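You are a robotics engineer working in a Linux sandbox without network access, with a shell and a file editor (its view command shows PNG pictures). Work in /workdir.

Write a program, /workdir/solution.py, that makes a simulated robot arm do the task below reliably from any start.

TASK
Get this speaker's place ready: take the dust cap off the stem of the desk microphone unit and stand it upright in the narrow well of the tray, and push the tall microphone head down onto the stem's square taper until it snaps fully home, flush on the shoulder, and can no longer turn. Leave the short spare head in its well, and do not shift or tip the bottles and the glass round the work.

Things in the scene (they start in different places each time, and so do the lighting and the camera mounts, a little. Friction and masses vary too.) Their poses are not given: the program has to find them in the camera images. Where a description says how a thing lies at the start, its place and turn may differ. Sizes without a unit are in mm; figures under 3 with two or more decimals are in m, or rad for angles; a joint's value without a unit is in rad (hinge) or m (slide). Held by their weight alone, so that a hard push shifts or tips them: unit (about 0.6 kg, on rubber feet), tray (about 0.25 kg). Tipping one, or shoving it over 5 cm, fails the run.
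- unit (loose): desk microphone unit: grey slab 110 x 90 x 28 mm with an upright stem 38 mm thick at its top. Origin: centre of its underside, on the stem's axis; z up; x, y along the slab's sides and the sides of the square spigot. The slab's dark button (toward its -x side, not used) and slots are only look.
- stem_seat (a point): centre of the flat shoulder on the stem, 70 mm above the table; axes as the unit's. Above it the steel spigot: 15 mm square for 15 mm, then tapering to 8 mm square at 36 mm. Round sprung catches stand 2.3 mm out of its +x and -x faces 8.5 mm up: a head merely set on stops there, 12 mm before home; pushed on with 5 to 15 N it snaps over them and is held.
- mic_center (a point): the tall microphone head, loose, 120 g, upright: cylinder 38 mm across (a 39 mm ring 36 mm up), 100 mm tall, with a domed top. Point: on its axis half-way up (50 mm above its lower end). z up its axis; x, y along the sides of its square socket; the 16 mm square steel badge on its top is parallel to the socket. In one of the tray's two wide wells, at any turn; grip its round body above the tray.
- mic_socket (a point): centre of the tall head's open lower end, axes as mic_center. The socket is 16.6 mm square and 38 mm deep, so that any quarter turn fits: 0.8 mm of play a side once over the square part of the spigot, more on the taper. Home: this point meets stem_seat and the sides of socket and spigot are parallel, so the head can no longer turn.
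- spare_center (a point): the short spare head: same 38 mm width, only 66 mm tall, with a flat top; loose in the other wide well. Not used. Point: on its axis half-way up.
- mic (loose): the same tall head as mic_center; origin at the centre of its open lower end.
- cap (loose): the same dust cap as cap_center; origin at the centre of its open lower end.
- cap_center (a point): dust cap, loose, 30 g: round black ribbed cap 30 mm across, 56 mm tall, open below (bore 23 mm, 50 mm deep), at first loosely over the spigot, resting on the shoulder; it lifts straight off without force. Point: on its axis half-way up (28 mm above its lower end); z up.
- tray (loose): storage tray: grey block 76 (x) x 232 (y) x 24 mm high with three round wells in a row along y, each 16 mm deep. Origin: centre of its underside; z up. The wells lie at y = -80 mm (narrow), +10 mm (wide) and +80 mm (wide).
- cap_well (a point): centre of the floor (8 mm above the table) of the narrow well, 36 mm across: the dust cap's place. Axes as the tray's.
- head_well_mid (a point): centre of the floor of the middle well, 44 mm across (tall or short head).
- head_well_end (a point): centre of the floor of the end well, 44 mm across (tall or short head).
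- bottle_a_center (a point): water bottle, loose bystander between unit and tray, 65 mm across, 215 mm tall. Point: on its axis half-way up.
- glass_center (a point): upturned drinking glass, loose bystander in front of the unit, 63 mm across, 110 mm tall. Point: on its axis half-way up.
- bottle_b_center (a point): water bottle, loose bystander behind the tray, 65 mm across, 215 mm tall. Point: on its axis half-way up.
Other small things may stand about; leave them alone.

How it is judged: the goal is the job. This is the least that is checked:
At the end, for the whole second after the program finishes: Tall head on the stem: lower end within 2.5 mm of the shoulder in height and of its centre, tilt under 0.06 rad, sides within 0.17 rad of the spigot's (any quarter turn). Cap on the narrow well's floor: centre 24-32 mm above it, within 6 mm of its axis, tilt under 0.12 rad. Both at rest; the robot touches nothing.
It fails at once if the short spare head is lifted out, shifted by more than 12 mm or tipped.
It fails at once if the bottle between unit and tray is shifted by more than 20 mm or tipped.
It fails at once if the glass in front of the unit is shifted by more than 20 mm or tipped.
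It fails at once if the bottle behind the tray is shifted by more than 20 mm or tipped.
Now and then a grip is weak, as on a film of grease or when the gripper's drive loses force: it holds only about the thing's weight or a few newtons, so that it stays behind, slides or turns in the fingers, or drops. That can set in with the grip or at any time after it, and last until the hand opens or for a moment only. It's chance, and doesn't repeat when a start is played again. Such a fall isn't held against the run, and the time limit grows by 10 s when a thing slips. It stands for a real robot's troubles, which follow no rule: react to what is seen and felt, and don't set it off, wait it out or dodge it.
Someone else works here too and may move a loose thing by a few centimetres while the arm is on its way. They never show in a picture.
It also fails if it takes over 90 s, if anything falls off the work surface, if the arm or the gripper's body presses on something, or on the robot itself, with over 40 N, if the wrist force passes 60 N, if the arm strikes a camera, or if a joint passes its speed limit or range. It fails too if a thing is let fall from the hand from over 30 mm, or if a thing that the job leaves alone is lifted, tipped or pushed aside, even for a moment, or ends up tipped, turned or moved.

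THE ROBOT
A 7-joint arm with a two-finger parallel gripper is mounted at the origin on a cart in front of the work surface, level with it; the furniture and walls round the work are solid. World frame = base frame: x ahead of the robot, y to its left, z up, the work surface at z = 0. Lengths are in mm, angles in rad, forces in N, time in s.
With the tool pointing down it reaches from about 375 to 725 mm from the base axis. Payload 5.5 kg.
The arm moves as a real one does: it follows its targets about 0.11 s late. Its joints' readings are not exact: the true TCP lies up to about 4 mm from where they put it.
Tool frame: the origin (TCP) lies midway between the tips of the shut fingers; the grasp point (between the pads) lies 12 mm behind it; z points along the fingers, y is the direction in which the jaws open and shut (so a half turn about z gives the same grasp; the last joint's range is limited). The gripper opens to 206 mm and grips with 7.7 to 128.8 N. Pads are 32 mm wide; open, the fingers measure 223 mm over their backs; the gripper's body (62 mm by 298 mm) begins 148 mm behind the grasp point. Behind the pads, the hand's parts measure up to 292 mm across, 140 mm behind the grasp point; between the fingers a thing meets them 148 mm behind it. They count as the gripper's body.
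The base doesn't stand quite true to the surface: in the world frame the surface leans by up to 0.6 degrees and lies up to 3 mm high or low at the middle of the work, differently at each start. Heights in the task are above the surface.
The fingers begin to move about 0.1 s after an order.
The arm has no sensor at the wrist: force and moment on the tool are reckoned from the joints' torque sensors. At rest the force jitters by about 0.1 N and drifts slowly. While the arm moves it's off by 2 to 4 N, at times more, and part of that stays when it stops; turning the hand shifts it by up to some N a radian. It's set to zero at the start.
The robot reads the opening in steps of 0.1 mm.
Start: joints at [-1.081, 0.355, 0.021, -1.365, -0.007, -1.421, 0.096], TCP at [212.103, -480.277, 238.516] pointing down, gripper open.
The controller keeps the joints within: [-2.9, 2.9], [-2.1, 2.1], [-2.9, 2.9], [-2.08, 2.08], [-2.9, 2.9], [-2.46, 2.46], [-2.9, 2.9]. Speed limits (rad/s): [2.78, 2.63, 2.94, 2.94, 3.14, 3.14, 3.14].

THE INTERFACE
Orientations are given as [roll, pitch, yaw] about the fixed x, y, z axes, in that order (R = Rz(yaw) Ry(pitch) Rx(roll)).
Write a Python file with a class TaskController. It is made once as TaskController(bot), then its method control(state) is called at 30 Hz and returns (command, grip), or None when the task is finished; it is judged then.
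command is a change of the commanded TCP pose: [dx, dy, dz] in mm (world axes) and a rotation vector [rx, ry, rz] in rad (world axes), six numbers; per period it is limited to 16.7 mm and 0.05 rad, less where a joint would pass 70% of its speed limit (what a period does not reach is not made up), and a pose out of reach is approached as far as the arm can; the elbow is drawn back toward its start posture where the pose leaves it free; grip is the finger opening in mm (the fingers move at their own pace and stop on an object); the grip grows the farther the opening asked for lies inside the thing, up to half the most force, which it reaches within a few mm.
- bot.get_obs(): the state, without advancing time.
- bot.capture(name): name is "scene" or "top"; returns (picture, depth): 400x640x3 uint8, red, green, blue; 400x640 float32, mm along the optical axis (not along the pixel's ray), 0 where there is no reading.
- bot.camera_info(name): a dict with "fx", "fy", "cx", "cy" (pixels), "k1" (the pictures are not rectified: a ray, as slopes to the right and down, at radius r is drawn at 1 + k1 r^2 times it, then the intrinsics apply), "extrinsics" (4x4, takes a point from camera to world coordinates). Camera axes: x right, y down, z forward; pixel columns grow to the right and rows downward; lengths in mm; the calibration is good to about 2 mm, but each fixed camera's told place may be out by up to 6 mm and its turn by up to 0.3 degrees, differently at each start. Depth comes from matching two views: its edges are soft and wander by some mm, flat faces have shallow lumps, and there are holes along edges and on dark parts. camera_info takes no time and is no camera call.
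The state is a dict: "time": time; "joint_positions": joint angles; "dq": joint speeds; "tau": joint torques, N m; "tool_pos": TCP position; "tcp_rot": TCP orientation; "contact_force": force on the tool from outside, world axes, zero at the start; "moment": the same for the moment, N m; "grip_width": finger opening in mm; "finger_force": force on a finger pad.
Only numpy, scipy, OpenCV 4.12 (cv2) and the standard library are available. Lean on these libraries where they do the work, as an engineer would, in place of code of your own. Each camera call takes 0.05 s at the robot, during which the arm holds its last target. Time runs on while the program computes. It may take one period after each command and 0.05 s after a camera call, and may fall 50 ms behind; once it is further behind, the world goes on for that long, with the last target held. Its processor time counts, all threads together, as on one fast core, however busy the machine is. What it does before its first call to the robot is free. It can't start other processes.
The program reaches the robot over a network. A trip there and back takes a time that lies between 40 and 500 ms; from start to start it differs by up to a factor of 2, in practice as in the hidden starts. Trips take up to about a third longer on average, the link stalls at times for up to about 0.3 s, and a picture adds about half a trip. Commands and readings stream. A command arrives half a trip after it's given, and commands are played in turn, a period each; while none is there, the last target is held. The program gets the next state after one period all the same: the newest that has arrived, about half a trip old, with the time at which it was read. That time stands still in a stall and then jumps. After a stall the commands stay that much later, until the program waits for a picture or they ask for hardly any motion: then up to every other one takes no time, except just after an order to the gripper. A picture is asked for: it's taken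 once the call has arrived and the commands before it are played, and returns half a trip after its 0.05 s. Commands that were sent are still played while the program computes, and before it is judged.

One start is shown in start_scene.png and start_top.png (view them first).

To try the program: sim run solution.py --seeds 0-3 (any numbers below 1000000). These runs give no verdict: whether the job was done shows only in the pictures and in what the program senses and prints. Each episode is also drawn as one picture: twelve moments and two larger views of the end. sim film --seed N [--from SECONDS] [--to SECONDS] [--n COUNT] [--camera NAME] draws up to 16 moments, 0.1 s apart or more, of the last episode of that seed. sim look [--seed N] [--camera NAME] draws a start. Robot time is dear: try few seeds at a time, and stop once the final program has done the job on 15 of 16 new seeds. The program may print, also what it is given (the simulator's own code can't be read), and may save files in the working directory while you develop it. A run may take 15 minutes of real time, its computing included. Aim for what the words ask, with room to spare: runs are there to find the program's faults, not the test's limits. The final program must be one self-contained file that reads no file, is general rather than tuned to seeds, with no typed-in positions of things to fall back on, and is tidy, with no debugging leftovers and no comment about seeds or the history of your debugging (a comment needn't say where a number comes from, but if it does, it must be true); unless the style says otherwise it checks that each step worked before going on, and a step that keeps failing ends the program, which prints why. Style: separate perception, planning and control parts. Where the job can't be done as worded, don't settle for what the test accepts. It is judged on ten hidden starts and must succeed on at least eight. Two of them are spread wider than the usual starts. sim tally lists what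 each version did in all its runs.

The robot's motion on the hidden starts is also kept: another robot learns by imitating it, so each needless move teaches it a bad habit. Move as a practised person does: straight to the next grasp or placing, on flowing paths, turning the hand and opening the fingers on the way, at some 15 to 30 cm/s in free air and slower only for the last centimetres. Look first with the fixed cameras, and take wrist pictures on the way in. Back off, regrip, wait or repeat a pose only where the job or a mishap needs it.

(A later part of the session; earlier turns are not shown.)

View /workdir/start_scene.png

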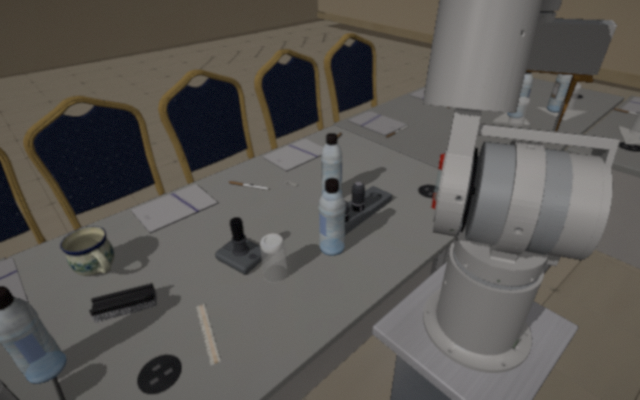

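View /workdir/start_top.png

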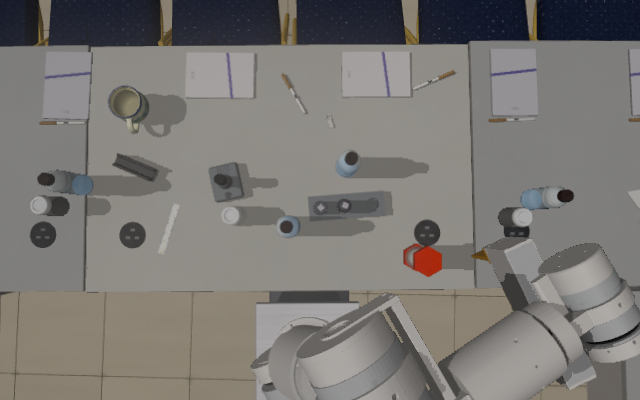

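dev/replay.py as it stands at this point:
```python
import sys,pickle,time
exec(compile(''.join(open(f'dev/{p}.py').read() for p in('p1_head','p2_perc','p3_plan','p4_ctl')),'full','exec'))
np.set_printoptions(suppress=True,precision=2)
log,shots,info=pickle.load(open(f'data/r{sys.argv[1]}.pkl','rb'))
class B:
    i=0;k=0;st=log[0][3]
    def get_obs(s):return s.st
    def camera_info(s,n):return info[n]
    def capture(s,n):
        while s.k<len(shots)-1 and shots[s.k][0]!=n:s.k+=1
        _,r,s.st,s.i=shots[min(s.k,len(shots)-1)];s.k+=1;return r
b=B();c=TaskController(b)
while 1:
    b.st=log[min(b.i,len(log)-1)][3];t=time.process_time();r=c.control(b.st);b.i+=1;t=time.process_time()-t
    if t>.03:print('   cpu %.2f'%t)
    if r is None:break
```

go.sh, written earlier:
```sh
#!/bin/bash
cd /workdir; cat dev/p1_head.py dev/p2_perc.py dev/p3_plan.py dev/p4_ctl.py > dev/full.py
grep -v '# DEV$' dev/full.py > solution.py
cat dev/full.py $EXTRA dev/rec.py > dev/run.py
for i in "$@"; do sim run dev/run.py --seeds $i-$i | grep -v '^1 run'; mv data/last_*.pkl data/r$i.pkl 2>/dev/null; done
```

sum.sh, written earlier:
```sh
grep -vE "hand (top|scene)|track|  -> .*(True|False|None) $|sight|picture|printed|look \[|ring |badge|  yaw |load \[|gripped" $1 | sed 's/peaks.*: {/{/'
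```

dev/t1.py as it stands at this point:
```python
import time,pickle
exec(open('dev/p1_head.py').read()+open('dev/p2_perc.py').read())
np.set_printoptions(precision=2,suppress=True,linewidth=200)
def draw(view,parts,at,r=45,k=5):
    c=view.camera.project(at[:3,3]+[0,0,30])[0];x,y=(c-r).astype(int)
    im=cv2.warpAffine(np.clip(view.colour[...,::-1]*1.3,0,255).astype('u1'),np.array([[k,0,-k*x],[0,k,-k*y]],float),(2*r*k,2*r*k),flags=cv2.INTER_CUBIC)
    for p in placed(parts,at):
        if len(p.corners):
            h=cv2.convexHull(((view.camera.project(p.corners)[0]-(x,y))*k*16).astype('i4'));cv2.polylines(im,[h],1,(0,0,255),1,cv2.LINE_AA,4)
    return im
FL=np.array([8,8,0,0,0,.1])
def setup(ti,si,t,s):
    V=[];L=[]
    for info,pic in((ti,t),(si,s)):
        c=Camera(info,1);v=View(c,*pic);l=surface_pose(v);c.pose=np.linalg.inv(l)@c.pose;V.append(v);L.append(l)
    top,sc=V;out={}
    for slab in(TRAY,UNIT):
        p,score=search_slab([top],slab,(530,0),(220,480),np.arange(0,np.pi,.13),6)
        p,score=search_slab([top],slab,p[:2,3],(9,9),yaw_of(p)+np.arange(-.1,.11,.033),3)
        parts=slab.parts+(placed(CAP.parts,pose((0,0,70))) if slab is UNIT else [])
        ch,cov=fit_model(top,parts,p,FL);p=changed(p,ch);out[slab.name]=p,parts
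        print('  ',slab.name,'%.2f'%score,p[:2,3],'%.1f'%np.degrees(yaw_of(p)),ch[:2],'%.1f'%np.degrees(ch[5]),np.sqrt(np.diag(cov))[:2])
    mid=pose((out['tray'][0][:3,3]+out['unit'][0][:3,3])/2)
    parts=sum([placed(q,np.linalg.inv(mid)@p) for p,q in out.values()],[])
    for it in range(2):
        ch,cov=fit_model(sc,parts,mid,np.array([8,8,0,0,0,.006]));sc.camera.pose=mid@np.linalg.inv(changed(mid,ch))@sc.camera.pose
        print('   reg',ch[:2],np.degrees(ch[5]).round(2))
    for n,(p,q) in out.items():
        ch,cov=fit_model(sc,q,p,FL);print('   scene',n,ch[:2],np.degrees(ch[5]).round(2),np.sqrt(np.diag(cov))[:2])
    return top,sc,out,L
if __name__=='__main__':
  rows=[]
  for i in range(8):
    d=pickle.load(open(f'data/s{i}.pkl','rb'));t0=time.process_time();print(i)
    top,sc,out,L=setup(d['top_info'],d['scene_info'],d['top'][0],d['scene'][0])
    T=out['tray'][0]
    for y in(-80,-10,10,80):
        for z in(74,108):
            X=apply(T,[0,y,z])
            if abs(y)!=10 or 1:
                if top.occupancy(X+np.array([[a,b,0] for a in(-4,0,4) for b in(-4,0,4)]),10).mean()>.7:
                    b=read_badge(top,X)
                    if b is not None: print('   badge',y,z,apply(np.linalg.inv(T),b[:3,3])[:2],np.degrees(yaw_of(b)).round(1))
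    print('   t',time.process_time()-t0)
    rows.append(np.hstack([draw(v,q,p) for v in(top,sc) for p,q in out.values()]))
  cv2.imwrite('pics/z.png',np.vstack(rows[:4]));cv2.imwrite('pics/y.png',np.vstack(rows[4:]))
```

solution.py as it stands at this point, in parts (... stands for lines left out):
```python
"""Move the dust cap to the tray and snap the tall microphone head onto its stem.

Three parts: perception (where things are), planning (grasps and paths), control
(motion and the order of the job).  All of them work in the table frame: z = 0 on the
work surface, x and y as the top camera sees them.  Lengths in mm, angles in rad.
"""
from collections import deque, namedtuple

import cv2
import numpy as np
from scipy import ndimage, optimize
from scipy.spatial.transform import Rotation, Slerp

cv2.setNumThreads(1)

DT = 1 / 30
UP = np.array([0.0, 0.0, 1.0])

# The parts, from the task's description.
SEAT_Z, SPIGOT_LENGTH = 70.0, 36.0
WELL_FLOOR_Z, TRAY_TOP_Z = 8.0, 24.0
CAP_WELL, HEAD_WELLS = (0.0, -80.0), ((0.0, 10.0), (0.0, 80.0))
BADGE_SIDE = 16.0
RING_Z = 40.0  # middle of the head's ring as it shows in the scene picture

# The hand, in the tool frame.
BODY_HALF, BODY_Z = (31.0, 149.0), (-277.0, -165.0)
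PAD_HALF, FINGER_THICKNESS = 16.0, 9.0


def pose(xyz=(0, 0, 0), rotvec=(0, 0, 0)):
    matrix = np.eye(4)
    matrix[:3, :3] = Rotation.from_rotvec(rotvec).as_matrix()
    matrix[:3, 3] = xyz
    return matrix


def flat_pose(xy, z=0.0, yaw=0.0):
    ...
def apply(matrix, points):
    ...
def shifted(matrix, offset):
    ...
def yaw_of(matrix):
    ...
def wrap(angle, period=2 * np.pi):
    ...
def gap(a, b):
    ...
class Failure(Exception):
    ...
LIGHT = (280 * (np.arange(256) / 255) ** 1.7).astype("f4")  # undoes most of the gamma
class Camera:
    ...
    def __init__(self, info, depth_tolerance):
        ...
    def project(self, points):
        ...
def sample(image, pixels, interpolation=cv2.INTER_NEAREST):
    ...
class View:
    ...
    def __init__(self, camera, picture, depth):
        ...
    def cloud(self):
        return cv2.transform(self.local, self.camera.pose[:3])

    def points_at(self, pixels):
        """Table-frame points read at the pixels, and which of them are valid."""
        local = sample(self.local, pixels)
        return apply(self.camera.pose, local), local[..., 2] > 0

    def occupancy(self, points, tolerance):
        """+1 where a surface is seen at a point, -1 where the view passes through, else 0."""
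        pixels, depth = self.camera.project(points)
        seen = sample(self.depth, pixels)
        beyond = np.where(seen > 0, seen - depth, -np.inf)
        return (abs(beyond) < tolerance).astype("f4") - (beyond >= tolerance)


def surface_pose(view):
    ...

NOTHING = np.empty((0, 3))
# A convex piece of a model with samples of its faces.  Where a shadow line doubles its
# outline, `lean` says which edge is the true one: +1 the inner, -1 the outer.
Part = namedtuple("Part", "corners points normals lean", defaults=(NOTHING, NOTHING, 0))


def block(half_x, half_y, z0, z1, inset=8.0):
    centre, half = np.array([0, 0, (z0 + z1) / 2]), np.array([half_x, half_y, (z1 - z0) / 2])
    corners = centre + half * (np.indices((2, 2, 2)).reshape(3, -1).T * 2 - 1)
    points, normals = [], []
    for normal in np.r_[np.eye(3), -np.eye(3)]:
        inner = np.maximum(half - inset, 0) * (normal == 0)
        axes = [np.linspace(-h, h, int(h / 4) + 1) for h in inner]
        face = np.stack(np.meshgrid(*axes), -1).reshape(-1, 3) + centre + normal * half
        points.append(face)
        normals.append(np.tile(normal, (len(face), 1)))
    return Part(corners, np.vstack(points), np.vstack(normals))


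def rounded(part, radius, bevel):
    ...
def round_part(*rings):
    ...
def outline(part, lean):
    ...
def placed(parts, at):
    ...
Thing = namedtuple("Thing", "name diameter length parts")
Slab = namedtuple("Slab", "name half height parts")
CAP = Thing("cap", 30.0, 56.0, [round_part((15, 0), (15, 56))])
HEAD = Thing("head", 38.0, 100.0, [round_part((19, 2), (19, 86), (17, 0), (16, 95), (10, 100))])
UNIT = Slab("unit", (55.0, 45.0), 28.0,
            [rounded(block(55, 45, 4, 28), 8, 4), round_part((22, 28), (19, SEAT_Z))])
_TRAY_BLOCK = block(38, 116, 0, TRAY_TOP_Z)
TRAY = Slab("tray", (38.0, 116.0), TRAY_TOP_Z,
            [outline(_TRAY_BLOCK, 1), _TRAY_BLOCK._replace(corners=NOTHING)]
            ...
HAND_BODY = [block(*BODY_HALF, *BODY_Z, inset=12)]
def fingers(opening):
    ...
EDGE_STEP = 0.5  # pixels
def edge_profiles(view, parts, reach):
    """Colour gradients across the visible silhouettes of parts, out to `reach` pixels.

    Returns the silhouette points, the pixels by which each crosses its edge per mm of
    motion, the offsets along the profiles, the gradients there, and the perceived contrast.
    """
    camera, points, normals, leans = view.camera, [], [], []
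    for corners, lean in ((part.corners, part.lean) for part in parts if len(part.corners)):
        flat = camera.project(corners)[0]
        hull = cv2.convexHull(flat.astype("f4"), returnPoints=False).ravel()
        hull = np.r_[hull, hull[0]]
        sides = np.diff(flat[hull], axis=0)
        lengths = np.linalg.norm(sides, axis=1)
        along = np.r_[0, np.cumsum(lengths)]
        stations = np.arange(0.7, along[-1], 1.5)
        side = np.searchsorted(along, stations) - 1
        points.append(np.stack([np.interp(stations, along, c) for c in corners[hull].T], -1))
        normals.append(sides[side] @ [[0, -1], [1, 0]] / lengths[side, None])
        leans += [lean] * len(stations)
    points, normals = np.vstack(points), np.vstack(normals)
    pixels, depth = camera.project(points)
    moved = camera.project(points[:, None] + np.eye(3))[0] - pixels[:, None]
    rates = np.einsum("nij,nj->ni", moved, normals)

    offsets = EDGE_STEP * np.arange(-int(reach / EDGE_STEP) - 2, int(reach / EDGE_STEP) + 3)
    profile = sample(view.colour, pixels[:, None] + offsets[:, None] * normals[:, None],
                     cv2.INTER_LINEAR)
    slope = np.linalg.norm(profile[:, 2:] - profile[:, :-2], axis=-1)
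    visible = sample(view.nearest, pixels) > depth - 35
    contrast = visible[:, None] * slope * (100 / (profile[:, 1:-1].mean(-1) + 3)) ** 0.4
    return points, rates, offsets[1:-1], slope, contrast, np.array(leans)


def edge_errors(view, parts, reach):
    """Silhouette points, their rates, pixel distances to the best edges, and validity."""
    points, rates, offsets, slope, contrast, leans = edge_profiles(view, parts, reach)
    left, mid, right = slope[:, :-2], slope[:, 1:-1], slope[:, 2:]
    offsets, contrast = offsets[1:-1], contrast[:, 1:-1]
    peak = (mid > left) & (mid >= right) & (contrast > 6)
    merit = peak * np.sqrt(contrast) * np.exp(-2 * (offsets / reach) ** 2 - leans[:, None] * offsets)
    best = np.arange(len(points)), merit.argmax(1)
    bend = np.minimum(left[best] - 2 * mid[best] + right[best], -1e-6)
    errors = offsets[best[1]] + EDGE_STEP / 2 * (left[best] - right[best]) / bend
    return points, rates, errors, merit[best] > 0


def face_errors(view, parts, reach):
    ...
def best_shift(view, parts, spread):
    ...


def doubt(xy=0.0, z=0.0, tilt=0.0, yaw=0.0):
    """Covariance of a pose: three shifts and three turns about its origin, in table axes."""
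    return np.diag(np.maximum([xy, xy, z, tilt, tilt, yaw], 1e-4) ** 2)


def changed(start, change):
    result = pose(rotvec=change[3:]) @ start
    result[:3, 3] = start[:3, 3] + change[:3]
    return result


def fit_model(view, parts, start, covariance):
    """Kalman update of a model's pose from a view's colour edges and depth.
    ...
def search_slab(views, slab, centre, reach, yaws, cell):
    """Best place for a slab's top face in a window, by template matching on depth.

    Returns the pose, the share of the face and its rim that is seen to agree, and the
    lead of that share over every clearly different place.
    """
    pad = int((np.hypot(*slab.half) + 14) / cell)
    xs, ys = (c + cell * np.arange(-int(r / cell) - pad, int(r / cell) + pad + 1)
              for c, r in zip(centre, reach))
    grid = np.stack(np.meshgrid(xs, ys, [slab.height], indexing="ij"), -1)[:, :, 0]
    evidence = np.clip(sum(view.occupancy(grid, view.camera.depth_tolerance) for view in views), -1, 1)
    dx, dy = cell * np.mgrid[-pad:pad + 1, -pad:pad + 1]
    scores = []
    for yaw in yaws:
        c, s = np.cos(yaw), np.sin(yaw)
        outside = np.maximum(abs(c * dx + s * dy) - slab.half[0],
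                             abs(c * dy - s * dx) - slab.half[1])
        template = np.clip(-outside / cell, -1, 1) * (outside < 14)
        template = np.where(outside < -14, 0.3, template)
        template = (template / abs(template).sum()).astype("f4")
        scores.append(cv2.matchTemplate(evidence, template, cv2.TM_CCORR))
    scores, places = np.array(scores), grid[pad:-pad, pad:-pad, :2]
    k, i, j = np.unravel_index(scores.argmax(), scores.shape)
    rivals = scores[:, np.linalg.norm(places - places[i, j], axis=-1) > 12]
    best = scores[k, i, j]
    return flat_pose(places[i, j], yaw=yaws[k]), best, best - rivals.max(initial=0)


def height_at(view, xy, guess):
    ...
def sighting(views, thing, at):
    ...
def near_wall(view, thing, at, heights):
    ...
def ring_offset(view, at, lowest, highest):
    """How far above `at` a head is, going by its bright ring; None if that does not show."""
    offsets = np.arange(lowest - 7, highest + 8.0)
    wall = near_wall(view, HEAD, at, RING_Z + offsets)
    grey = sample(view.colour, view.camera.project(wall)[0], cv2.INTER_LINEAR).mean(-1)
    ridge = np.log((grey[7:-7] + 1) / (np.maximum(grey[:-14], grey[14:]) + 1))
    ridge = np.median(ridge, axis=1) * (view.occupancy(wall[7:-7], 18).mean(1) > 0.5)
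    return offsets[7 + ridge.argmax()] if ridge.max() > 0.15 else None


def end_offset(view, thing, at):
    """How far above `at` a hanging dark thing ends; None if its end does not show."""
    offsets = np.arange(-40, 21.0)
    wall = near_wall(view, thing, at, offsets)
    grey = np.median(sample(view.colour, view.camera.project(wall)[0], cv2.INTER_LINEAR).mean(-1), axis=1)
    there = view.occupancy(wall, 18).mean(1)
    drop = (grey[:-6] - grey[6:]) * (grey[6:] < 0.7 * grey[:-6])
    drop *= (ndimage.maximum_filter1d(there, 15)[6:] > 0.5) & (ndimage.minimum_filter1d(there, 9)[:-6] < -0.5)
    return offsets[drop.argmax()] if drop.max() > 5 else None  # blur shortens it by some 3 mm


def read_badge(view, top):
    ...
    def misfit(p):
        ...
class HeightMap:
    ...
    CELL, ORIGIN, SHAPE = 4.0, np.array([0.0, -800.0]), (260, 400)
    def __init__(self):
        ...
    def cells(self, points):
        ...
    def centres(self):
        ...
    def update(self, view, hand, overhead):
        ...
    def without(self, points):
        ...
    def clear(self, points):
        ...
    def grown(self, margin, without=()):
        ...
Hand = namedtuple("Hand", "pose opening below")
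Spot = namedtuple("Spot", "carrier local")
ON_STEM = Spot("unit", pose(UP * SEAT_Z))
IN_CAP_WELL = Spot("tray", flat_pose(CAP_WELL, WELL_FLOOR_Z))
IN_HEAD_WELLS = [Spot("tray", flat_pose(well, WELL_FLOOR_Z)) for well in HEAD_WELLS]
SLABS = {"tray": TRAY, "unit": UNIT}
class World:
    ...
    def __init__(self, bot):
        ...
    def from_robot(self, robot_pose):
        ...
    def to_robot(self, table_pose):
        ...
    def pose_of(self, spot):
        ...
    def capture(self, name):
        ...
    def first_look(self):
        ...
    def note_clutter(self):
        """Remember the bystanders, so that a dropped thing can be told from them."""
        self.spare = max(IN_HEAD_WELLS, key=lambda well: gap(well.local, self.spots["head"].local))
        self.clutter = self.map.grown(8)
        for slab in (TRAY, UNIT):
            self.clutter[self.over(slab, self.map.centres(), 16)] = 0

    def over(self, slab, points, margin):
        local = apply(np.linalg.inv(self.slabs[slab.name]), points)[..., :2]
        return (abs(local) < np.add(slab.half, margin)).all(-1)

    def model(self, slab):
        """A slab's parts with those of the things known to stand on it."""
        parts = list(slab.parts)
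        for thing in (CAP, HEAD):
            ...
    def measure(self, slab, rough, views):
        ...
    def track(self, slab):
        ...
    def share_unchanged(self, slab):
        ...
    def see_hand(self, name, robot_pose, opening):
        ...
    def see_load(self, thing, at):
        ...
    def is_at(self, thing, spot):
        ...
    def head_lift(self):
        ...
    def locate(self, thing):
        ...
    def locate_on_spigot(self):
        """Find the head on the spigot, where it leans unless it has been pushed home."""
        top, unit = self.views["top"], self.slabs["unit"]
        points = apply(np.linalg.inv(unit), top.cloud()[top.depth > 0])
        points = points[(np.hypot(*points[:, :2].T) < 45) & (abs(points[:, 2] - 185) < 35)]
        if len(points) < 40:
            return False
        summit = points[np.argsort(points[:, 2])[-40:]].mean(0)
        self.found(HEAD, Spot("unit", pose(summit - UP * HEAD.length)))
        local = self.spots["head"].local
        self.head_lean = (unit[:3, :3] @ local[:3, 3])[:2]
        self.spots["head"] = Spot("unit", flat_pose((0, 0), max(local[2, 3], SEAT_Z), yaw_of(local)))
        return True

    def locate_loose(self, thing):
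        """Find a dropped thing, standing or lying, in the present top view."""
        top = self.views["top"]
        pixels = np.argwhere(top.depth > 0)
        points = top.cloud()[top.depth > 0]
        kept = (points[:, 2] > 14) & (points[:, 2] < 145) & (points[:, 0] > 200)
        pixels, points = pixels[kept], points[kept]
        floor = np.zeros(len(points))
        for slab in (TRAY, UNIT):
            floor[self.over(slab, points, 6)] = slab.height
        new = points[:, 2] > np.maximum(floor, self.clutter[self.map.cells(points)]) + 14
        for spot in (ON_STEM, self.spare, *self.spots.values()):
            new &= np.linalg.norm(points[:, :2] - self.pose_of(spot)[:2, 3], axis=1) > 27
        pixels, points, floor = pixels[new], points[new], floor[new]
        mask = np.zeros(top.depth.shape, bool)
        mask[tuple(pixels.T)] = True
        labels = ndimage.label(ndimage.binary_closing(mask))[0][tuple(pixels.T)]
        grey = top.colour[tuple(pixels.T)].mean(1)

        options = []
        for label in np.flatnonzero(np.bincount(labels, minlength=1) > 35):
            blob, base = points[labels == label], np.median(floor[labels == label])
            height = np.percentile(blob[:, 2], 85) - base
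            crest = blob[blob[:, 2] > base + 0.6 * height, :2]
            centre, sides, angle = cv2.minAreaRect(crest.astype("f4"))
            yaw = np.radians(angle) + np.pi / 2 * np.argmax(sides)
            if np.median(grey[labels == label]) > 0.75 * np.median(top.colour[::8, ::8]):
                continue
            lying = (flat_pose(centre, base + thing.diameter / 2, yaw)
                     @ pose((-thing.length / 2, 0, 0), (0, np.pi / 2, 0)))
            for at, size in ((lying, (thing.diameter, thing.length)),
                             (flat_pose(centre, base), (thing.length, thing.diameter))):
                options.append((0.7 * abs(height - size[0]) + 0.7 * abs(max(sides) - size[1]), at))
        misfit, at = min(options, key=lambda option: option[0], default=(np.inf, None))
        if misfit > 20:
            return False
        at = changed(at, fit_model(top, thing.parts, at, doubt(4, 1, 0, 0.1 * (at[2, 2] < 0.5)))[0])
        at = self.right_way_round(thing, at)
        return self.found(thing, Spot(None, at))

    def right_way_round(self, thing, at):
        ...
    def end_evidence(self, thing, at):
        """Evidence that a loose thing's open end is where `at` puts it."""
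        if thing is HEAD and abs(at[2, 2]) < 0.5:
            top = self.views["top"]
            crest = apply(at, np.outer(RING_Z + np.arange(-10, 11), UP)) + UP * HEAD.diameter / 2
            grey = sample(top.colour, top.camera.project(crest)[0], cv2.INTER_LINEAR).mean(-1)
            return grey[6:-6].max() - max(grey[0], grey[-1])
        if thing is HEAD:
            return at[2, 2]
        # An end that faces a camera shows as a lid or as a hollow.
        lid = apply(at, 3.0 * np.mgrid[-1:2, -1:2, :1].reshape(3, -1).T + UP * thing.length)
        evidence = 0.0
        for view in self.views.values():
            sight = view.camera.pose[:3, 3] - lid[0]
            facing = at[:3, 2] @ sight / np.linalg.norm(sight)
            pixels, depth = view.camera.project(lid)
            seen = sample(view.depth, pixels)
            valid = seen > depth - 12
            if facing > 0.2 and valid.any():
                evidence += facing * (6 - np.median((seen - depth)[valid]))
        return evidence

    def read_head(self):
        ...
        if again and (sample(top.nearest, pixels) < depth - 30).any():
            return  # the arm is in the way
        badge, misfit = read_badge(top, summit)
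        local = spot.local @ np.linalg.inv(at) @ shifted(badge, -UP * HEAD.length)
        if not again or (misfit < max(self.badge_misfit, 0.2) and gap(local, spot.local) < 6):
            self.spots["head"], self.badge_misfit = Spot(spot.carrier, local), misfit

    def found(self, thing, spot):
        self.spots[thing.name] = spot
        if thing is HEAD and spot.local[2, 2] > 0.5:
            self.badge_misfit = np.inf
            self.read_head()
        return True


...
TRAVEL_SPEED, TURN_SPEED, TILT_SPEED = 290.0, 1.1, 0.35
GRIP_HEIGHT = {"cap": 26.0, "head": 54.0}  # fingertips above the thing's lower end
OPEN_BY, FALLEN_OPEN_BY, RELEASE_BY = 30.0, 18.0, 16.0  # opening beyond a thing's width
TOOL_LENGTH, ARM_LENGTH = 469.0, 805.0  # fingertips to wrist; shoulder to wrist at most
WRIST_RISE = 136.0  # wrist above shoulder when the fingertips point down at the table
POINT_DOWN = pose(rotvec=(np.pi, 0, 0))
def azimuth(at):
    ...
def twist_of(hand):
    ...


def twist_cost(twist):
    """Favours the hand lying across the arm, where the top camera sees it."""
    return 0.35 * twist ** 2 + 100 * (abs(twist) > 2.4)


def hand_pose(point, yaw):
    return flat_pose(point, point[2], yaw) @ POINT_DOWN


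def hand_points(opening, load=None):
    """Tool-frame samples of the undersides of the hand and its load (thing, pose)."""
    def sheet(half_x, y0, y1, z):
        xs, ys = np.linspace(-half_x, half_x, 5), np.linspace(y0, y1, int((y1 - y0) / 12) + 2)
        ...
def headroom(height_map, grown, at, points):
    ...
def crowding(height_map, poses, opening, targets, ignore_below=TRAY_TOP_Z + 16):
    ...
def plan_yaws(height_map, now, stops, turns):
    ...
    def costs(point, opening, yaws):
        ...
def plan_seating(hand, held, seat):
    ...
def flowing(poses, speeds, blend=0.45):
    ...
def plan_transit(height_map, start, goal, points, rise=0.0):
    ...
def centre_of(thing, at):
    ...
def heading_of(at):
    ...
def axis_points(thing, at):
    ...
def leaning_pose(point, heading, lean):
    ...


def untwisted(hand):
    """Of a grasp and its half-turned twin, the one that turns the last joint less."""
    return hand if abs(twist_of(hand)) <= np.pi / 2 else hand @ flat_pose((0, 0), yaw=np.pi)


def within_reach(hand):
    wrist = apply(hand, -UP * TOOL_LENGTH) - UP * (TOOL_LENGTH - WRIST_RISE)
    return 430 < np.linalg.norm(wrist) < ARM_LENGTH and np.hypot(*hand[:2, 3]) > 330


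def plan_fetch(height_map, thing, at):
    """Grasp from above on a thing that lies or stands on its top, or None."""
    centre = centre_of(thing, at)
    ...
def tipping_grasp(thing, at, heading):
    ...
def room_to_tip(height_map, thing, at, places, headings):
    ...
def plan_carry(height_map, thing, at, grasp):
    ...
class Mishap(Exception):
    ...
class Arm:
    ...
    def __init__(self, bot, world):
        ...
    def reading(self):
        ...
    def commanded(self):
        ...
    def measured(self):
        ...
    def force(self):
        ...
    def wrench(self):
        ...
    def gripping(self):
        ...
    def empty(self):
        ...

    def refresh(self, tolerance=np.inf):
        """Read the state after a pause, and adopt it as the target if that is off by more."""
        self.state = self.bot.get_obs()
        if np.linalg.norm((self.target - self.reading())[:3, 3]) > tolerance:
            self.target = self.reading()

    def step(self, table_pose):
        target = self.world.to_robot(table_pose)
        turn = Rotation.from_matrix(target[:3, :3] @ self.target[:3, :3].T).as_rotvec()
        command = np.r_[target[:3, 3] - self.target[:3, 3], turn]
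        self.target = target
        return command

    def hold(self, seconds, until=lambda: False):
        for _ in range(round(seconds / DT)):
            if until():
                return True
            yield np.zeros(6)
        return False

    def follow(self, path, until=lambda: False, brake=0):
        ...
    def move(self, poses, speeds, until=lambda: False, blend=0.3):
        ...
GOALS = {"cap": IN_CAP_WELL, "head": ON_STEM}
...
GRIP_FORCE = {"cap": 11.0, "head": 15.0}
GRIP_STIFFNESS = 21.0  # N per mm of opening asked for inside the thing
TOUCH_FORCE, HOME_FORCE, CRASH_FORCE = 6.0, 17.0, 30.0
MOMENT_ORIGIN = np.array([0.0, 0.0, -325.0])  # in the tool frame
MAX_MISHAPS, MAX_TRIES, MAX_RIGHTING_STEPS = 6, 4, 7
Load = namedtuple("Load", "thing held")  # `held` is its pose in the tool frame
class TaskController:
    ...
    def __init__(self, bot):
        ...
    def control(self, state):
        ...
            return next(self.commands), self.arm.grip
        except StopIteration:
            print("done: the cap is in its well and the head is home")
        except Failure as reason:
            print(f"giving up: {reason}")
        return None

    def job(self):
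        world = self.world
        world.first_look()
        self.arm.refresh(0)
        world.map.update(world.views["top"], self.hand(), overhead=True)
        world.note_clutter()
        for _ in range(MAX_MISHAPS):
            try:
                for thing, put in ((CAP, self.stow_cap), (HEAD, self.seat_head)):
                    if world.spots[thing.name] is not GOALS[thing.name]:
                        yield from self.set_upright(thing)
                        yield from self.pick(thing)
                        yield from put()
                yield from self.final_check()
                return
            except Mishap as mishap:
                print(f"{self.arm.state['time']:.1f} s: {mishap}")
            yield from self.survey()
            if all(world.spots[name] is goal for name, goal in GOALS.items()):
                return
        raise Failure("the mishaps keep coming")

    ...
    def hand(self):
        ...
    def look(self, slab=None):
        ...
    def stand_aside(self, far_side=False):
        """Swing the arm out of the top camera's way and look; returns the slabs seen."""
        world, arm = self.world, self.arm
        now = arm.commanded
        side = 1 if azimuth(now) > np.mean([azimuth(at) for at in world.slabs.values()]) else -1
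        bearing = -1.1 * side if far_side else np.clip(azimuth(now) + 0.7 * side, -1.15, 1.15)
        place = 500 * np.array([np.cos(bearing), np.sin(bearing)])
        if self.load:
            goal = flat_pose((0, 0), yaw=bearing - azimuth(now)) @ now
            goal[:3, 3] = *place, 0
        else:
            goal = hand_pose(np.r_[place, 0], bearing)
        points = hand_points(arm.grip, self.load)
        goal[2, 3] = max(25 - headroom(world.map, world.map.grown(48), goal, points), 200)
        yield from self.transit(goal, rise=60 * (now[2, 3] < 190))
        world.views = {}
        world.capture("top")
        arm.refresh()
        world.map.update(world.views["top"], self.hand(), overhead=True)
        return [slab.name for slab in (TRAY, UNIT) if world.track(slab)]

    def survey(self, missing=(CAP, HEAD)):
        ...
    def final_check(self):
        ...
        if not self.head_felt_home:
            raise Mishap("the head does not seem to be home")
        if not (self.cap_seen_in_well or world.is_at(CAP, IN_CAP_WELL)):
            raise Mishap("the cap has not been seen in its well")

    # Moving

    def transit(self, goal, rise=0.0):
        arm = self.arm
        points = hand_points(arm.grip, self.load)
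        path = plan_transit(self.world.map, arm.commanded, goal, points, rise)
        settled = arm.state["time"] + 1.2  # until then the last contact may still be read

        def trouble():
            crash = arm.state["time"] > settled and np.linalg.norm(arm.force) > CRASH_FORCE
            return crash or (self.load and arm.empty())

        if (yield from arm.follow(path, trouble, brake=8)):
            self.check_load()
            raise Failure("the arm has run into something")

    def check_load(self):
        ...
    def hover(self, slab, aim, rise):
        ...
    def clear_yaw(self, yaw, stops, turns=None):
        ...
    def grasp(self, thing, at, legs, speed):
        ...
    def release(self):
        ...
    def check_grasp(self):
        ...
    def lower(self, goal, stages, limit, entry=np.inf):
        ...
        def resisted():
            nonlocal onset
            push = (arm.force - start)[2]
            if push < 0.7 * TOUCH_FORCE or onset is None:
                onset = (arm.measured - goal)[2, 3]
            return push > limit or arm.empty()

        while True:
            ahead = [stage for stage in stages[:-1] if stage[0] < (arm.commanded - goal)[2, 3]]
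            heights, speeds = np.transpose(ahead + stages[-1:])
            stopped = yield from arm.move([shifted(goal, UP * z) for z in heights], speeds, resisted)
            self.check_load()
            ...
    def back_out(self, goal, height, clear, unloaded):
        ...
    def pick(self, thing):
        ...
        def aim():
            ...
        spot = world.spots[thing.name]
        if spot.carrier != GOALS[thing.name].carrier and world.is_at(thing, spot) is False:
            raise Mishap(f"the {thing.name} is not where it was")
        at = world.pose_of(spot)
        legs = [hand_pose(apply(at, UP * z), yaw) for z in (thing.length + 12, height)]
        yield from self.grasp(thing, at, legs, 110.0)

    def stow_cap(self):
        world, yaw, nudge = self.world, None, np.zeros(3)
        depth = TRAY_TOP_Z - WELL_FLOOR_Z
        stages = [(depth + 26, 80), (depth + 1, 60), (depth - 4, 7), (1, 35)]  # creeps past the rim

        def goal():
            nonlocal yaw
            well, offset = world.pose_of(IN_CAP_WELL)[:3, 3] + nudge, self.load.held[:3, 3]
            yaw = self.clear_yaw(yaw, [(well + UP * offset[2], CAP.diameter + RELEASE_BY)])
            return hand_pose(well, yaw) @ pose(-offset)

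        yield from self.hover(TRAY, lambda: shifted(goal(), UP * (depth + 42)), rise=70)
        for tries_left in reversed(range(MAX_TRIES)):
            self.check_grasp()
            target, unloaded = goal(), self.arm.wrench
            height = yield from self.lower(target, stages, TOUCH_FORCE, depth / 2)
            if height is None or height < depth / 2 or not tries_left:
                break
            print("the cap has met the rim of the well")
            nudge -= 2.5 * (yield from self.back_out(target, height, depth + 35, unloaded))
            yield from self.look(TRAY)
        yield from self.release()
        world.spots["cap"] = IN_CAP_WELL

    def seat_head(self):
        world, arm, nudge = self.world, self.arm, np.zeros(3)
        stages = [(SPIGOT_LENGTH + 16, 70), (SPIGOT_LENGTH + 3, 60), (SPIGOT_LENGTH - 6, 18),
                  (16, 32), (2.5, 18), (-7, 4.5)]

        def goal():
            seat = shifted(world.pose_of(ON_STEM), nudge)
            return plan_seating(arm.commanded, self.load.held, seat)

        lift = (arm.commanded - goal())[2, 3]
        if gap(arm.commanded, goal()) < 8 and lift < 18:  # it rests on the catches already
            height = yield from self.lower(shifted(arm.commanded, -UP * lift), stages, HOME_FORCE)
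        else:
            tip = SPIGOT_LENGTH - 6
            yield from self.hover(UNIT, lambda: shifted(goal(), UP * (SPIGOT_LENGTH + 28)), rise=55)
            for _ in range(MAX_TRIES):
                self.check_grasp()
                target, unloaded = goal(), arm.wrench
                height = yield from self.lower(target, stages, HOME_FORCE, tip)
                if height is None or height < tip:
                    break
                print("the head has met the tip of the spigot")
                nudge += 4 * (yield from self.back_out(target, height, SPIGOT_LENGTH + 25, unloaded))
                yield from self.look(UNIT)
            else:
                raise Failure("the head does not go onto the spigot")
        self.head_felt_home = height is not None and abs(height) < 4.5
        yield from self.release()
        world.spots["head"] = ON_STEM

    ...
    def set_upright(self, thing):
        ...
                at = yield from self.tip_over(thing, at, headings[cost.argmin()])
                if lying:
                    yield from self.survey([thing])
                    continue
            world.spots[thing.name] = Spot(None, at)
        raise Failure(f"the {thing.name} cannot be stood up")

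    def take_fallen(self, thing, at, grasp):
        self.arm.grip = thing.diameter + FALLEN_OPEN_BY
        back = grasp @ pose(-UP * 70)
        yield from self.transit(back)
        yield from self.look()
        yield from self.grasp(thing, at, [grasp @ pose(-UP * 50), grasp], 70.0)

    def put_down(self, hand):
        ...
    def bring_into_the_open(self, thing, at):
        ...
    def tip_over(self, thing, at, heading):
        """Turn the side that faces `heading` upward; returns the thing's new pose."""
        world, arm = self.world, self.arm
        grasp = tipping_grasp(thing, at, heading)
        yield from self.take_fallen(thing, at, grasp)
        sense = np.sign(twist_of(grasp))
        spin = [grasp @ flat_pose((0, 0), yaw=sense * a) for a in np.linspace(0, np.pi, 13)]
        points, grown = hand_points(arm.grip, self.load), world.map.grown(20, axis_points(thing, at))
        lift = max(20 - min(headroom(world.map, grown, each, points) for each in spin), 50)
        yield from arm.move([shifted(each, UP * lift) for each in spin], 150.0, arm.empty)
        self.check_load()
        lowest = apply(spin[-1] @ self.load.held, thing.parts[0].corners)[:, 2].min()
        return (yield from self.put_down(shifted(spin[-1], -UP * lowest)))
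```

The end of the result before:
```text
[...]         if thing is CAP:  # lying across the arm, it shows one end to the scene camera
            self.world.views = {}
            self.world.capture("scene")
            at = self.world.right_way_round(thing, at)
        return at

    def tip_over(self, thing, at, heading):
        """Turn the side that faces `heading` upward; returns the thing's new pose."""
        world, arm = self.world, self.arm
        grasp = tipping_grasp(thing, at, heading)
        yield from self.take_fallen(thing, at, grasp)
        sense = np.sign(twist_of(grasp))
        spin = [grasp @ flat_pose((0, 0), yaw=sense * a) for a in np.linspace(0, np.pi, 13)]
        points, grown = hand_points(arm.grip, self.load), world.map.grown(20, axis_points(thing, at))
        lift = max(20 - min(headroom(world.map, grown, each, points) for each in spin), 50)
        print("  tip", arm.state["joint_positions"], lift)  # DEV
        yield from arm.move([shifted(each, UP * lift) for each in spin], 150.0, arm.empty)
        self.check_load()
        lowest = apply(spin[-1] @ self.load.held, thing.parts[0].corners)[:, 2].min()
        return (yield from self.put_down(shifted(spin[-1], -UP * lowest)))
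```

```bash
cd /workdir && python3 - <<'E'
import re
def sub(f, pairs):
    s=open(f).read()
    for a,b in pairs:
        assert s.count(a)==1,(f,a,s.count(a))
        s=s.replace(a,b)
    open(f,'w').write(s)
sub('dev/p1_head.py',[("import deque, namedtuple","import namedtuple"),
("# The parts, from the task's description.","# The parts."),
("def pose(xyz=(0, 0, 0), rotvec=(0, 0, 0)):\n","def pose(xyz=(0, 0, 0), rotvec=(0, 0, 0)):\n    \"\"\"A 4 x 4 rigid transform.\"\"\"\n")])
sub('dev/p2_perc.py',[
("    motion, the offsets along the profiles, the gradients there, and the perceived contrast.\n",
 "    motion, the offsets along the profiles, the gradients there, the perceived contrast,\n    and each point's `lean`.\n"),
("    merit = peak * np.sqrt(contrast) * np.exp(-2 * (offsets / reach) ** 2 - leans[:, None] * offsets)\n",
 "    preference = np.exp(-2 * (offsets / reach) ** 2 - leans[:, None] * offsets)\n    merit = peak * np.sqrt(contrast) * preference\n"),
("    evidence = np.clip(sum(view.occupancy(grid, view.camera.depth_tolerance) for view in views), -1, 1)\n",
 "    evidence = sum(view.occupancy(grid, view.camera.depth_tolerance) for view in views).clip(-1, 1)\n"),
("    grey = np.median(sample(view.colour, view.camera.project(wall)[0], cv2.INTER_LINEAR).mean(-1), axis=1)\n",
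 "    grey = np.median(view.grey_at(wall), axis=1)\n"),
("    grey = sample(view.colour, view.camera.project(wall)[0], cv2.INTER_LINEAR).mean(-1)\n",
 "    grey = view.grey_at(wall)\n"),
("            top = self.views[\"top\"]\n            crest =","            crest ="),
("            grey = sample(top.colour, top.camera.project(crest)[0], cv2.INTER_LINEAR).mean(-1)\n",
 "            grey = self.views[\"top\"].grey_at(crest)\n"),
("    def occupancy(self, points, tolerance):",
 "    def grey_at(self, points):\n        \"\"\"Brightness of the picture where table-frame points are drawn.\"\"\"\n        return sample(self.colour, self.camera.project(points)[0], cv2.INTER_LINEAR).mean(-1)\n\n    def occupancy(self, points, tolerance):"),
("    drop *= (ndimage.maximum_filter1d(there, 15)[6:] > 0.5) & (ndimage.minimum_filter1d(there, 9)[:-6] < -0.5)\n",
 "    drop *= ndimage.maximum_filter1d(there, 15)[6:] > 0.5  # the thing above the step\n    drop *= ndimage.minimum_filter1d(there, 9)[:-6] < -0.5  # and nothing below it\n"),
("        self.spots[\"head\"] = Spot(\"unit\", flat_pose((0, 0), max(local[2, 3], SEAT_Z), yaw_of(local)))\n",
 "        upright = flat_pose((0, 0), max(local[2, 3], SEAT_Z), yaw_of(local))\n        self.spots[\"head\"] = Spot(\"unit\", upright)\n"),
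("def block(half_x, half_y, z0, z1, inset=8.0):\n","def block(half_x, half_y, z0, z1, inset=8.0):\n    \"\"\"A box whose faces are sampled up to `inset` from their edges.\"\"\"\n"),
("def changed(start, change):\n","def changed(start, change):\n    \"\"\"A pose after three shifts and three turns about its own origin.\"\"\"\n"),
("    def found(self, thing, spot):\n","    def found(self, thing, spot):\n        \"\"\"Note where a thing is, with the turn of an upright head; returns True.\"\"\"\n"),
("    def over(self, slab, points, margin):\n","    def over(self, slab, points, margin):\n        \"\"\"Which of the points lie over a slab or within a margin round it.\"\"\"\n"),
])
sub('dev/p3_plan.py',[
("def within_reach(hand):\n","def within_reach(hand):\n    \"\"\"Whether the arm can take up a pose without folding up or stretching out.\"\"\"\n"),
("def hand_pose(point, yaw):\n","def hand_pose(point, yaw):\n    \"\"\"Hand pointing down with its fingertips at a point.\"\"\"\n"),
])
sub('dev/p4_ctl.py',[
("        points, grown = hand_points(arm.grip, self.load), world.map.grown(20, axis_points(thing, at))\n",
 "        points = hand_points(arm.grip, self.load)\n        grown = world.map.grown(20, axis_points(thing, at))\n"),
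("                nudge += 4 * (yield from self.back_out(target, height, SPIGOT_LENGTH + 25, unloaded))\n",
 "                contact = yield from self.back_out(target, height, SPIGOT_LENGTH + 25, unloaded)\n                nudge += 4 * contact\n"),
("            stopped = yield from arm.move([shifted(goal, UP * z) for z in heights], speeds, resisted)\n",
 "            legs = [shifted(goal, UP * z) for z in heights]\n            stopped = yield from arm.move(legs, speeds, resisted)\n"),
("    def job(self):\n","    def job(self):\n        \"\"\"Cap first, then head; after a mishap, find both again and do what is left.\"\"\"\n"),
("    def transit(self, goal, rise=0.0):\n","    def transit(self, goal, rise=0.0):\n        \"\"\"Travel through free air, minding the load and the force on the arm.\"\"\"\n"),
("    def stow_cap(self):\n","    def stow_cap(self):\n        \"\"\"Carry the held cap to the narrow well and stand it on the floor.\"\"\"\n"),
("    def seat_head(self):\n","    def seat_head(self):\n        \"\"\"Carry the held head to the stem and push it over the catches onto the shoulder.\"\"\"\n"),
("    def take_fallen(self, thing, at, grasp):\n","    def take_fallen(self, thing, at, grasp):\n        \"\"\"Come in along the fingers and close them on a fallen thing.\"\"\"\n"),
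("    def hold(self, seconds, until=lambda: False):\n","    def hold(self, seconds, until=lambda: False):\n        \"\"\"Stay put; returns True as soon as `until` comes true.\"\"\"\n"),
("    def step(self, table_pose):\n","    def step(self, table_pose):\n        \"\"\"The command that takes the target to a pose.\"\"\"\n"),
])
E
dev/go.sh; python3 -m py_compile solution.py; awk 'length>100{print FILENAME":"FNR": "length}' solution.py; grep -n -i 'DEV\b\|seed' solution.py; python3 -m pyflakes solution.py 2>&1 | head
python3 - <<'E'
import ast,re
s=open('/workdir/solution.py').read()
t=ast.parse(s)
names=set()
for n in ast.walk(t):
    if isinstance(n,(ast.FunctionDef,ast.ClassDef)): names.add(n.name)
    if isinstance(n,ast.Name) and isinstance(n.ctx,ast.Store): names.add(n.id)
    if isinstance(n,ast.Attribute) and isinstance(n.ctx,ast.Store): names.add(n.attr)
print([n for n in names if len(re.findall(r'\b'+n+r'\b',s))<2])
for f in ast.walk(t):
    if isinstance(f,ast.FunctionDef):
        st={n.id for n in ast.walk(f) if isinstance(n,ast.Name) and isinstance(n.ctx,ast.Store)}|{a.arg for a in f.args.args}
        ld={n.id for n in ast.walk(f) if isinstance(n,ast.Name) and isinstance(n.ctx,ast.Load)}
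        if st-ld-{'_','self'}: print(f.name, st-ld)
E
for s in 35 36 39; do python3 dev/replay.py $s 2>&1 | tail -3; done
```

```bash
cd /workdir && cat dev/rec.py; cat dev/sum.sh; sim tally | tail -30
```

```text
['TaskController']
  ring 0.63 0.0
  lift 0.0 True
done: the cap is in its well and the head is home
  ring 0.95 -1.0
  lift -1.0 True
done: the cap is in its well and the head is home
  ring 0.29 2.0
  lift 2.0 True
done: the cap is in its well and the head is home
```

```text


import pickle, os
_Base = TaskController
class _Bot:
    def __init__(s, b, o): s.b = b; s.o = o
    def get_obs(s): return s.b.get_obs()
    def camera_info(s, n): return s.b.camera_info(n)
    def capture(s, n):
        r = s.b.capture(n); s.o.shots.append((n, r, s.b.get_obs(), len(s.o.log))); return r
class TaskController(_Base):
    def __init__(s, bot):
        s.log = []; s.shots = []; s.rb = bot; np.set_printoptions(suppress=True, precision=2)
        super().__init__(_Bot(bot, s))
    def control(s, st):
        try: r = super().control(st)
        except Exception:
            import traceback; print(traceback.format_exc()); r = None
        s.log.append((s.arm.commanded[:3, 3], s.arm.measured[:3, 3], s.arm.grip, st))
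        if r is None or (len(s.log) % 150 == 0 and 'FAULTS' in globals()):
            pickle.dump((s.log, s.shots, {c: s.rb.camera_info(c) for c in ('top', 'scene')}), open('/workdir/data/last_%d.pkl' % os.getpid(), 'wb'))
        return r
grep -vE "hand (top|scene)|track|  -> .*(True|False|None) $|sight|same |picture|printed|look \[|ring |badge|  yaw |load \[" $1 | sed 's/peaks.*: {/{/'
versions 1-20: 90 runs
version 21, dev/run.py: 1 runs, on seeds 27; peak wrist force 10 N, highest fall 76 mm, largest shift of a thing to be left alone 1 mm
version 22, dev/run.py: 1 runs, on seeds 24; peak wrist force 3 N, highest fall 0 mm, largest shift of a thing to be left alone 0 mm
version 23, dev/run.py: 1 runs, on seeds 24; peak wrist force 5 N, highest fall 0 mm, largest shift of a thing to be left alone 0 mm
version 24, dev/run.py: 1 runs, on seeds 25; peak wrist force 18 N, highest fall 223 mm, largest shift of a thing to be left alone 0 mm
version 25, dev/run.py: 1 runs, on seeds 27; peak wrist force 31 N, highest fall 0 mm, largest shift of a thing to be left alone 0 mm
version 26, dev/run.py: 1 runs, on seeds 24; peak wrist force 31 N, highest fall 0 mm, largest shift of a thing to be left alone 0 mm
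version 27, dev/run.py: 1 runs, on seeds 25; peak wrist force 28 N, highest fall 227 mm, largest shift of a thing to be left alone 1 mm
version 28, dev/run.py: 1 runs, on seeds 28; peak wrist force 28 N, highest fall 28 mm, largest shift of a thing to be left alone 3 mm
version 29, dev/run.py: 1 runs, on seeds 29; peak wrist force 42 N, highest fall 0 mm, largest shift of a thing to be left alone 1 mm
version 30, dev/run.py: 2 runs, on seeds 30-31; peak wrist force 33 N, highest fall 0 mm, largest shift of a thing to be left alone 0 mm
version 31, dev/run.py: 2 runs, on seeds 32-33; peak wrist force 32 N, highest fall 552 mm, largest shift of a thing to be left alone 48 mm
version 32, dev/run.py: 6 runs, on seeds 34-39; peak wrist force 35 N, highest fall 0 mm, largest shift of a thing to be left alone 1 mm
The program as it stands hasn't run.
```

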